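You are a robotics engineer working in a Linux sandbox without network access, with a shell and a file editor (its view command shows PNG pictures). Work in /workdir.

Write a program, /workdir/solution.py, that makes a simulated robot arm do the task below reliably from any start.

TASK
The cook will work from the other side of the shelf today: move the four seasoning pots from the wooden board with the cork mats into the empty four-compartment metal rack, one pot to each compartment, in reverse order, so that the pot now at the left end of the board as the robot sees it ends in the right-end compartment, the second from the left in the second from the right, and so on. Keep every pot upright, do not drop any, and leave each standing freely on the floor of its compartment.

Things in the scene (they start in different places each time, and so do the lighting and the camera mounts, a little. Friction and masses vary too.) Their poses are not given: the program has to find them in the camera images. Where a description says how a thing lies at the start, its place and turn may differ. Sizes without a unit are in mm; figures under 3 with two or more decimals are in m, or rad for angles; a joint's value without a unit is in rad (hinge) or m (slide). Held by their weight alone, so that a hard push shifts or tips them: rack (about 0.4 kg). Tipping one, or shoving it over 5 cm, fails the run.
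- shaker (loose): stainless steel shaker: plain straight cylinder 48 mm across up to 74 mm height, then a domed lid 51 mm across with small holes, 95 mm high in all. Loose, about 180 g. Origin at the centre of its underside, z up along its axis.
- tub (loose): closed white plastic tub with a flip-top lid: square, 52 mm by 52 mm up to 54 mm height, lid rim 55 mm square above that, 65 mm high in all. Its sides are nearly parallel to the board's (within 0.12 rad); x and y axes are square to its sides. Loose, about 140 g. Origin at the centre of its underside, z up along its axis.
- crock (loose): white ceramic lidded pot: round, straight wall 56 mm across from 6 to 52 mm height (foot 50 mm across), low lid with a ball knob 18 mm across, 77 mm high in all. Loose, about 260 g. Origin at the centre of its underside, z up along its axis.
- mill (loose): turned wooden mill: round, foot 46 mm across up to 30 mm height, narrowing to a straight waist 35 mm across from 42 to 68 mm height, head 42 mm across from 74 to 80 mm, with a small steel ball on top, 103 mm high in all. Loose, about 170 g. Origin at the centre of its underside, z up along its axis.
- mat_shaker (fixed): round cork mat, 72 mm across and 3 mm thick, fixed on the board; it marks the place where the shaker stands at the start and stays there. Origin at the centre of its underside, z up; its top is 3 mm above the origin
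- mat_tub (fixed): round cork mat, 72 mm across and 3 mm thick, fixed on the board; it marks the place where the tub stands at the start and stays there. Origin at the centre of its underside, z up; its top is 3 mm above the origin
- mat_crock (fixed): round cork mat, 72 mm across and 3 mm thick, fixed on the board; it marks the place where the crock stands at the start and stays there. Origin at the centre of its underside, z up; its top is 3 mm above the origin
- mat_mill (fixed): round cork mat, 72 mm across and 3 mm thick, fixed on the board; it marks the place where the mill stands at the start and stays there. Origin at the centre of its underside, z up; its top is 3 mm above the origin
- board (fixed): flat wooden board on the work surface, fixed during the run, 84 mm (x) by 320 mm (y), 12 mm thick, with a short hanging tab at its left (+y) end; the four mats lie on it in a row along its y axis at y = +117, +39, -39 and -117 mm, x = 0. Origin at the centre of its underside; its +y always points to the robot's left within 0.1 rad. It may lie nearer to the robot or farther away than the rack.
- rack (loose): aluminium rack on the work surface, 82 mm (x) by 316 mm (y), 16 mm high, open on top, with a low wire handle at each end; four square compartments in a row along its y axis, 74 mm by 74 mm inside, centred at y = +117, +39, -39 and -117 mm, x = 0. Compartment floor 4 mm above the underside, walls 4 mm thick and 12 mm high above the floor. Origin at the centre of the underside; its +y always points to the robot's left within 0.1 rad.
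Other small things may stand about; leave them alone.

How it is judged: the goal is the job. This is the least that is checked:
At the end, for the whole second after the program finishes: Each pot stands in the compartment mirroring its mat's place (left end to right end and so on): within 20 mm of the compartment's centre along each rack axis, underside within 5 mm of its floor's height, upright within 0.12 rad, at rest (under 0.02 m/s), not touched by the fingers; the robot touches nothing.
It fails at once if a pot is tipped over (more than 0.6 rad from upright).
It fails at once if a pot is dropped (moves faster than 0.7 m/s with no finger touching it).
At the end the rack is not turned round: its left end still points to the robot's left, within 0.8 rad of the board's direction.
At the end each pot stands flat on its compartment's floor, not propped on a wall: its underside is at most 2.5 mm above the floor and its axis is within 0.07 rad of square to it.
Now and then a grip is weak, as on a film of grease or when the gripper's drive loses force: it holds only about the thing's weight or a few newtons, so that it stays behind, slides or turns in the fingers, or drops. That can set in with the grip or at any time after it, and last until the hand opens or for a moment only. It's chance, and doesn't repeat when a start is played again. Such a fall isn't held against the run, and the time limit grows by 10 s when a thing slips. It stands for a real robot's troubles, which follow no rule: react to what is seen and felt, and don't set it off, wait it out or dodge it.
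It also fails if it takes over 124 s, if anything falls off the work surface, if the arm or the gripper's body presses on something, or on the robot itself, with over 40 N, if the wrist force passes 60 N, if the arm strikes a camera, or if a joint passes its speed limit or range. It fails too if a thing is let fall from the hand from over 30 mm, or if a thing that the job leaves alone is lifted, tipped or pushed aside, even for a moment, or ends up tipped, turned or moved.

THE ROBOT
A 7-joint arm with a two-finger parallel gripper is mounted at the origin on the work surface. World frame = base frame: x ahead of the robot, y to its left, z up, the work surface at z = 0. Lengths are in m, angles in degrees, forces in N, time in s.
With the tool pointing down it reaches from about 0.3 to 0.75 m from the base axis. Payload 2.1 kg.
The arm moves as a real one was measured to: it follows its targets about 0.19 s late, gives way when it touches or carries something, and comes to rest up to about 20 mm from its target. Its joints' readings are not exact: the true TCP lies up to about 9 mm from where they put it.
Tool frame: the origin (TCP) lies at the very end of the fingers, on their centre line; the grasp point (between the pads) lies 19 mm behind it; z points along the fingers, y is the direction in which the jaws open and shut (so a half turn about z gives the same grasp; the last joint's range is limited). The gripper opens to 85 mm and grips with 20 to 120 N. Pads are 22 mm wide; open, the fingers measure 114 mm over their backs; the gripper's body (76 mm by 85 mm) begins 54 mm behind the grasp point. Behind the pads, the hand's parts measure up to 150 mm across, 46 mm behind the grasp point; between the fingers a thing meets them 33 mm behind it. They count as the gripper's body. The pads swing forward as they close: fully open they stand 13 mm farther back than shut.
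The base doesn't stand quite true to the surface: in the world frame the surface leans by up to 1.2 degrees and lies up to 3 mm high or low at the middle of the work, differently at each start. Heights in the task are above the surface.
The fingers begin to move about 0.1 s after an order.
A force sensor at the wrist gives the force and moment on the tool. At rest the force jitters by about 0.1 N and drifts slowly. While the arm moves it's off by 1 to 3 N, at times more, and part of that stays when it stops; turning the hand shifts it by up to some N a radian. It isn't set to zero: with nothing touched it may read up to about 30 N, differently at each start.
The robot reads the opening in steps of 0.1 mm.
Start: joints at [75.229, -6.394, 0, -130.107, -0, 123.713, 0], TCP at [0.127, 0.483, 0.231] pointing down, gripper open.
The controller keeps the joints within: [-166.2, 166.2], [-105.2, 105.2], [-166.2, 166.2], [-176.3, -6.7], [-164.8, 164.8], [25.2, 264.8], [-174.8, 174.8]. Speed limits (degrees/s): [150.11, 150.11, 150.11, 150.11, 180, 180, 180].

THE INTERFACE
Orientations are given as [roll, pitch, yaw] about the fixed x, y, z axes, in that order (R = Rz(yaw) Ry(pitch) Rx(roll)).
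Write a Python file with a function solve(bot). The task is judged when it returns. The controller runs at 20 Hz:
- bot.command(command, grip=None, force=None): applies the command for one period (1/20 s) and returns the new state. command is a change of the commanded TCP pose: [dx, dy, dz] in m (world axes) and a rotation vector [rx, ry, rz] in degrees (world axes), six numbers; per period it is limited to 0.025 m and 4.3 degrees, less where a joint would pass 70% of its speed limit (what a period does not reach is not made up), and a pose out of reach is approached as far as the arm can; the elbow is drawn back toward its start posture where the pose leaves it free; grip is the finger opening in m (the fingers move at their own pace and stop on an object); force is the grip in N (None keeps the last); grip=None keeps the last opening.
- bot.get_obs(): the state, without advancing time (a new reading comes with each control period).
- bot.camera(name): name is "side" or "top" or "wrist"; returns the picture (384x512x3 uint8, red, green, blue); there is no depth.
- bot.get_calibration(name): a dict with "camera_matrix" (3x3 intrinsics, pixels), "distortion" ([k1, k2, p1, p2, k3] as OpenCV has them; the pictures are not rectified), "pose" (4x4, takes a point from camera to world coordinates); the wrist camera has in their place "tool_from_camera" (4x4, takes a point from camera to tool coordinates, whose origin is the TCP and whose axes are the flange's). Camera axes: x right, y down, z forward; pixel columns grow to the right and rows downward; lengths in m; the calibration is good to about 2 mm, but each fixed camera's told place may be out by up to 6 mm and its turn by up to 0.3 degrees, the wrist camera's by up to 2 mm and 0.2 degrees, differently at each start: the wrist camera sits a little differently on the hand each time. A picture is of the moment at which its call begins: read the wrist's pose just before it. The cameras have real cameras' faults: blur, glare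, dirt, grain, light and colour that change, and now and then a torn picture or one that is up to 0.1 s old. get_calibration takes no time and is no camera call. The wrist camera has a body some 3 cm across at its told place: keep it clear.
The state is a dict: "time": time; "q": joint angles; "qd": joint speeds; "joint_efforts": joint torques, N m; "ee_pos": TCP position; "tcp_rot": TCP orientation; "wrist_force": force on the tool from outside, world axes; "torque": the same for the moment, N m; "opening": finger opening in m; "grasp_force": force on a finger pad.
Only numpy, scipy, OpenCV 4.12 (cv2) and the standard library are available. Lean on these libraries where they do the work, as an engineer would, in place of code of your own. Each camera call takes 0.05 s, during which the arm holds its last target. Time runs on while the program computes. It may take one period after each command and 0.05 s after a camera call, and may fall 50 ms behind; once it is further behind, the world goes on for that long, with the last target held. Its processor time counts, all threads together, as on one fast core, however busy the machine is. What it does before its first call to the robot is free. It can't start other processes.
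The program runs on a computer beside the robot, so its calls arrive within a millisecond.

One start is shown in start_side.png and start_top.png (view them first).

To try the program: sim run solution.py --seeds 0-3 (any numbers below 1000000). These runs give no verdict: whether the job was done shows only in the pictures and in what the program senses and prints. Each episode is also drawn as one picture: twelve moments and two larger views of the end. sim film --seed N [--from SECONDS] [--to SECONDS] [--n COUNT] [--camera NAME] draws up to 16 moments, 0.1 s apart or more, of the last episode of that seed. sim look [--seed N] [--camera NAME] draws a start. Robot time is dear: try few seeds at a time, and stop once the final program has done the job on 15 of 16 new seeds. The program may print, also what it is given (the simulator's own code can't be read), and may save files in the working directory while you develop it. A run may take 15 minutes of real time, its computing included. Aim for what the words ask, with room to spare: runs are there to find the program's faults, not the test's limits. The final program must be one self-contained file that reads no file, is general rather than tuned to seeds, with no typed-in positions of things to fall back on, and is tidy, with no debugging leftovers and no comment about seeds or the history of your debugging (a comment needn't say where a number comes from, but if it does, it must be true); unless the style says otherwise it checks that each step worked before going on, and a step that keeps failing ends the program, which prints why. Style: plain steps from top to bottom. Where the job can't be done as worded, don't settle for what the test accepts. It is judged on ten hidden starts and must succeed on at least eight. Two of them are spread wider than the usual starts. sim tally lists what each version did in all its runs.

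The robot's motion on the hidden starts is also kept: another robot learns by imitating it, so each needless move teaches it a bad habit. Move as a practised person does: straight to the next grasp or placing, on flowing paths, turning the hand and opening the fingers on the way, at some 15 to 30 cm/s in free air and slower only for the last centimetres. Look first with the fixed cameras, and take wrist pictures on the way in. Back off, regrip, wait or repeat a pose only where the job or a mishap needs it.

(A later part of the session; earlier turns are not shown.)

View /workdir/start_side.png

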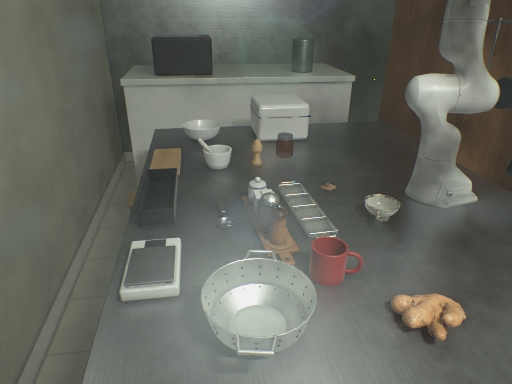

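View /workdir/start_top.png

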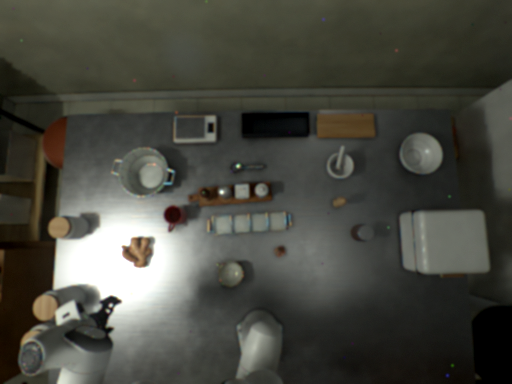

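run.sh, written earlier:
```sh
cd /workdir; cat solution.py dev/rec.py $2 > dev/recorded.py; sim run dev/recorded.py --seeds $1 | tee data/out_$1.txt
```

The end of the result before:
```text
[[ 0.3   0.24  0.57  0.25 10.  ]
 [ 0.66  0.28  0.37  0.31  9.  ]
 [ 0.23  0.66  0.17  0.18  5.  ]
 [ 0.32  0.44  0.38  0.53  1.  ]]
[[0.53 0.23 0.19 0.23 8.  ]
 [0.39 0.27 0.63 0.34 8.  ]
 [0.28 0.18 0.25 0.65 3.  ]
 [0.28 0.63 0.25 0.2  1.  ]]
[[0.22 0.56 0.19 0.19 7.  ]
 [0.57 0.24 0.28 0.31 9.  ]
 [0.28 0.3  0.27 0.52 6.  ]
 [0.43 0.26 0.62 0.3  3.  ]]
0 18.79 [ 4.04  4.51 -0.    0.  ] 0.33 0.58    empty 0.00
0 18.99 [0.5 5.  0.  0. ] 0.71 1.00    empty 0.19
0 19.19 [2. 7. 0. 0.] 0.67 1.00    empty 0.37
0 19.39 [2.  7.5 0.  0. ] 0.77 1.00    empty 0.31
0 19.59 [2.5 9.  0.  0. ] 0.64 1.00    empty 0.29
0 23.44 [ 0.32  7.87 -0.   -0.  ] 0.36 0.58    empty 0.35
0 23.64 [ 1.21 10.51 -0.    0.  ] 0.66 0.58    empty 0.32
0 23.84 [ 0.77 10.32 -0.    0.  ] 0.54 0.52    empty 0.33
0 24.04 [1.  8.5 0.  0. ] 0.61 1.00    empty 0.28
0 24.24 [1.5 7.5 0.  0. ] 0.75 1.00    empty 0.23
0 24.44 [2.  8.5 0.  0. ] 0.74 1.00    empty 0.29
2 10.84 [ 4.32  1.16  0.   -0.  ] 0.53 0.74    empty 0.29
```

```bash
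cd /workdir; sh dev/run.sh 2-4
```

```text
seed 2: ran (31.47 s, 0.23 s of it while the program computed)
  peaks (forces smoothed over 0.04 s; joint_speed as a share of its limit): {'wrist_N': 7.82, 'joint_speed': 0.36}
  printed:
    REC 84468
     id [[0.4, 1.0, 0.32, 0.35], [1.0, 0.39, 0.51, 0.49], [0.61, 0.63, 0.6, 1.0], [0.68, 0.44, 1.0, 0.52]] [3.5 4.5 1.9 0.6] fits 7 8 [3.5 3.2 2.7]
     fly [538.3, -51.9, -3.7, -71.2] [700.0, 2.1, 1.2, -85.1] [-2.2, -10.2, -3.7, -11.2] [-9.4, 1.6, 1.2, 34.9] ['tub', 'shaker', 'mill', 'crock']
     grasp 5.79 crock err [0.6, -0.6, 2.7, -2.9, -3.5, -4.1] moved [-6.8, 8.0, -0.2, 0.0] ptp [0.5, 1.6, 0.4] sc [50, 66, 72, 73, 73, 69]
       carry moved [2.8, 3.7, -0.6, 2.0] ptp [1.5, 0.5, 0.3] sc [38, 47, 53]
       down 9.49 err [-1.9, -0.6, 0.8, -1.0, 4.4, -0.3] slide 0.0
       left [-0.4, -1.7] [53, 61, 65]
     grasp 13.09 mill err [1.1, 0.8, 0.5, 3.4, -4.7, -3.1] moved [-1.1, 3.4, -0.4, 0.0] ptp [0.3, 0.5, 0.6] sc [53, 58, 56, 51, 50]
       carry moved [-1.1, -0.3, -1.3, 0.3] ptp [0.6, 1.4, 1.1] sc [40, 45, 55, 59]
       down 16.29 err [-0.3, -0.2, -0.3, 2.0, 1.4, -7.4] slide 0.0
       left [-0.2, -1.0] [57, 50, 44]
     grasp 19.34 shaker err [-0.2, 1.4, -1.0, 2.1, -1.2, -5.4] moved [1.5, 7.5, 0.0, 0.0] ptp [1.0, 2.5, 0.0] sc [77, 64, 73, 66]
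       carry moved [-0.7, -0.7, -0.2, 11.1] ptp [5.8, 1.6, 0.7] sc [67, 68, 68, 67, 59, 43]
       down 22.24 err [-0.0, -0.4, -2.0, -4.2, 0.5, -3.3] slide 0.0
       left [0.5, -1.5] [60, 73, 79]
     grasp 25.54 tub err [0.3, -0.3, -0.6, -4.1, -2.4, -0.5] moved [0.4, 8.6, 0.2, -97.3] ptp [0.1, 1.5, 0.7] sc [63, 69, 71, 62, 65]
       carry moved [-3.0, 1.1, -1.3, -8.0] ptp [7.4, 1.4, 0.4] sc [74, 69, 63, 70, 44, 39]
       down 28.89 err [-1.7, 0.3, -2.5, -3.5, 4.5, -0.4] slide 0.0
       left [-1.2, -0.9] [51, 57]
    All four pots stand in the rack in reverse order.
seed 3: ran (30.72 s, 0.17 s of it while the program computed)
  peaks (forces smoothed over 0.04 s; joint_speed as a share of its limit): {'wrist_N': 9.51, 'joint_speed': 0.32}
  printed:
    REC 96274
     id [[0.38, 1.0, 0.43, 0.37], [0.53, 0.54, 0.54, 1.0], [1.0, 0.36, 0.49, 0.51], [0.69, 0.47, 1.0, 0.5]] [2.3 3.1 3.8 1.5] fits 8 8 [4.4 3.2 3.9]
     fly [606.9, -119.4, -5.1, 22.2] [456.3, -110.1, -2.9, -62.5] [0.6, -8.7, -5.1, -7.8] [2.1, 0.6, -2.9, 57.5] ['tub', 'mill', 'shaker', 'crock']
     grasp 5.97 crock err [-0.5, -1.2, 2.1, 1.8, -4.7, -9.3] moved [-5.2, 1.6, 2.2, 0.0] ptp [0.5, 1.0, 0.4] sc [69, 71, 74, 72, 69, 65]
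       carry moved [1.3, 6.8, -0.8, 0.2] ptp [1.9, 7.7, 1.2] sc [31, 46, 46]
       down 9.42 err [-2.8, -1.8, -0.3, 0.4, 2.5, -0.3] slide -2.0
       left [-0.5, -3.6] [53, 61, 58]
     grasp 12.67 shaker err [-0.3, -0.0, -1.1, 1.1, -0.5, -0.7] moved [-6.2, 5.5, 0.0, 0.0] ptp [2.0, 2.5, 0.0] sc [78, 82, 81, 83, 82]
       carry moved [-1.7, -1.4, -2.5, -1.9] ptp [2.3, 1.5, 3.4] sc [49, 48, 48, 58]
       down 15.67 err [-1.8, 1.2, -2.4, 1.8, 3.0, 2.7] slide 0.0
       left [0.0, -2.5] [83, 84, 84]
     grasp 18.57 mill err [-0.4, 0.8, -0.1, -0.8, -1.4, 6.3] moved [-4.3, 7.8, 1.0, 0.0] ptp [0.4, 0.5, 0.4] sc [57, 62, 56, 56, 55]
       carry moved [-0.6, -1.8, 0.8, -7.5] ptp [1.2, 1.8, 2.5] sc [76, 72, 72, 58, 59]
       down 21.27 err [-3.3, 1.1, -2.8, -1.3, 5.6, 8.8] slide 4.0
       left [-0.6, -1.9] [60, 52, 54]
     grasp 24.42 tub err [0.3, -0.7, 1.0, -1.0, -2.8, 3.8] moved [-0.6, 9.8, 0.9, 54.1] ptp [0.3, 1.7, 0.6] sc [60, 65, 67, 66]
       carry moved [-1.1, -0.8, -0.5, 4.4] ptp [1.5, 1.8, 1.2] sc [74, 51, 46, 34]
       down 28.17 err [-0.7, -0.3, -2.7, -1.9, 0.5, -0.6] slide 0.0
       left [-0.2, -2.2] [55, 58]
    All four pots stand in the rack in reverse order.
seed 4: ran (31.57 s, 0.22 s of it while the program computed)
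  peaks (forces smoothed over 0.04 s; joint_speed as a share of its limit): {'wrist_N': 7.39, 'joint_speed': 0.33}
  printed:
    REC 95682
     id [[0.57, 0.51, 0.44, 1.0], [1.0, 0.47, 0.53, 0.57], [0.33, 1.0, 0.26, 0.31], [0.7, 0.47, 1.0, 0.39]] [2.9 5.  3.3 1.4] fits 8 8 [3.9 3.3 3.3]
     fly [536.3, 17.6, -2.6, -76.1] [657.2, 27.0, 1.2, -57.5] [5.2, -16.4, -2.6, 13.9] [3.1, -2.0, 1.2, 32.5] ['mill', 'shaker', 'tub', 'crock']
     grasp 5.62 crock err [-0.1, -0.3, 2.2, -2.8, -3.1, -1.7] moved [-3.0, 7.7, 3.3, 0.0] ptp [0.3, 0.7, 2.1] sc [61, 67, 70, 72, 68, 66]
       carry moved [0.9, 3.3, -0.8, -0.2] ptp [1.6, 0.6, 0.7] sc [40, 49, 55]
       down 9.17 err [-0.8, 0.4, -1.9, 0.2, 1.9, -0.5] slide 0.0
       left [0.5, -2.7] [56, 55, 55]
     grasp 12.57 tub err [1.3, 0.2, 0.0, 3.4, -3.9, -1.1] moved [-1.2, 11.7, 0.4, -63.4] ptp [0.1, 1.7, 0.4] sc [63, 63, 70, 68, 64]
       HIGH
       carry moved [-0.2, -2.2, -1.0, 1.3] ptp [0.5, 1.0, 0.8] sc [71, 72, 71, 64, 57, 63, 60, 57]
       down 16.17 err [-0.5, 0.8, -2.9, 2.4, 1.7, -3.0] slide 0.0
       left [0.1, -2.1] [57, 54]
     grasp 19.22 shaker err [-0.3, 0.7, -0.5, -0.3, -1.1, -1.7] moved [0.5, 5.0, 0.0, 0.0] ptp [1.5, 2.5, 0.0] sc [80, 78, 78, 78]
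       carry moved [-2.1, 0.8, 1.3, 7.9] ptp [0.3, 0.7, 2.0] sc [70, 73, 68, 69, 65, 59, 60]
       down 22.17 err [0.3, -0.0, -4.2, -4.6, 0.7, -1.4] slide 0.0
       left [2.0, -2.0] [77, 76, 71]
     grasp 25.52 mill err [-0.1, -0.2, -1.0, -2.5, -0.9, -1.3] moved [-0.1, 11.1, -1.1, 0.0] ptp [0.1, 1.3, 1.4] sc [54, 62, 73, 69]
       carry moved [-2.0, -0.0, -2.2, -11.0] ptp [0.5, 1.5, 2.1] sc [65, 75, 71, 65, 72, 63, 45, 48]
       down 29.17 err [-0.7, -0.1, -2.1, -1.6, 2.0, 6.2] slide 0.0
       left [0.5, -0.1] [66, 65]
    All four pots stand in the rack in reverse order.
seed 2 drawn, picture: /workdir/pics/film_7_2.png
seed 3 drawn, picture: /workdir/pics/film_7_3.png
seed 4 drawn, picture: /workdir/pics/film_7_4.png
3 run
```

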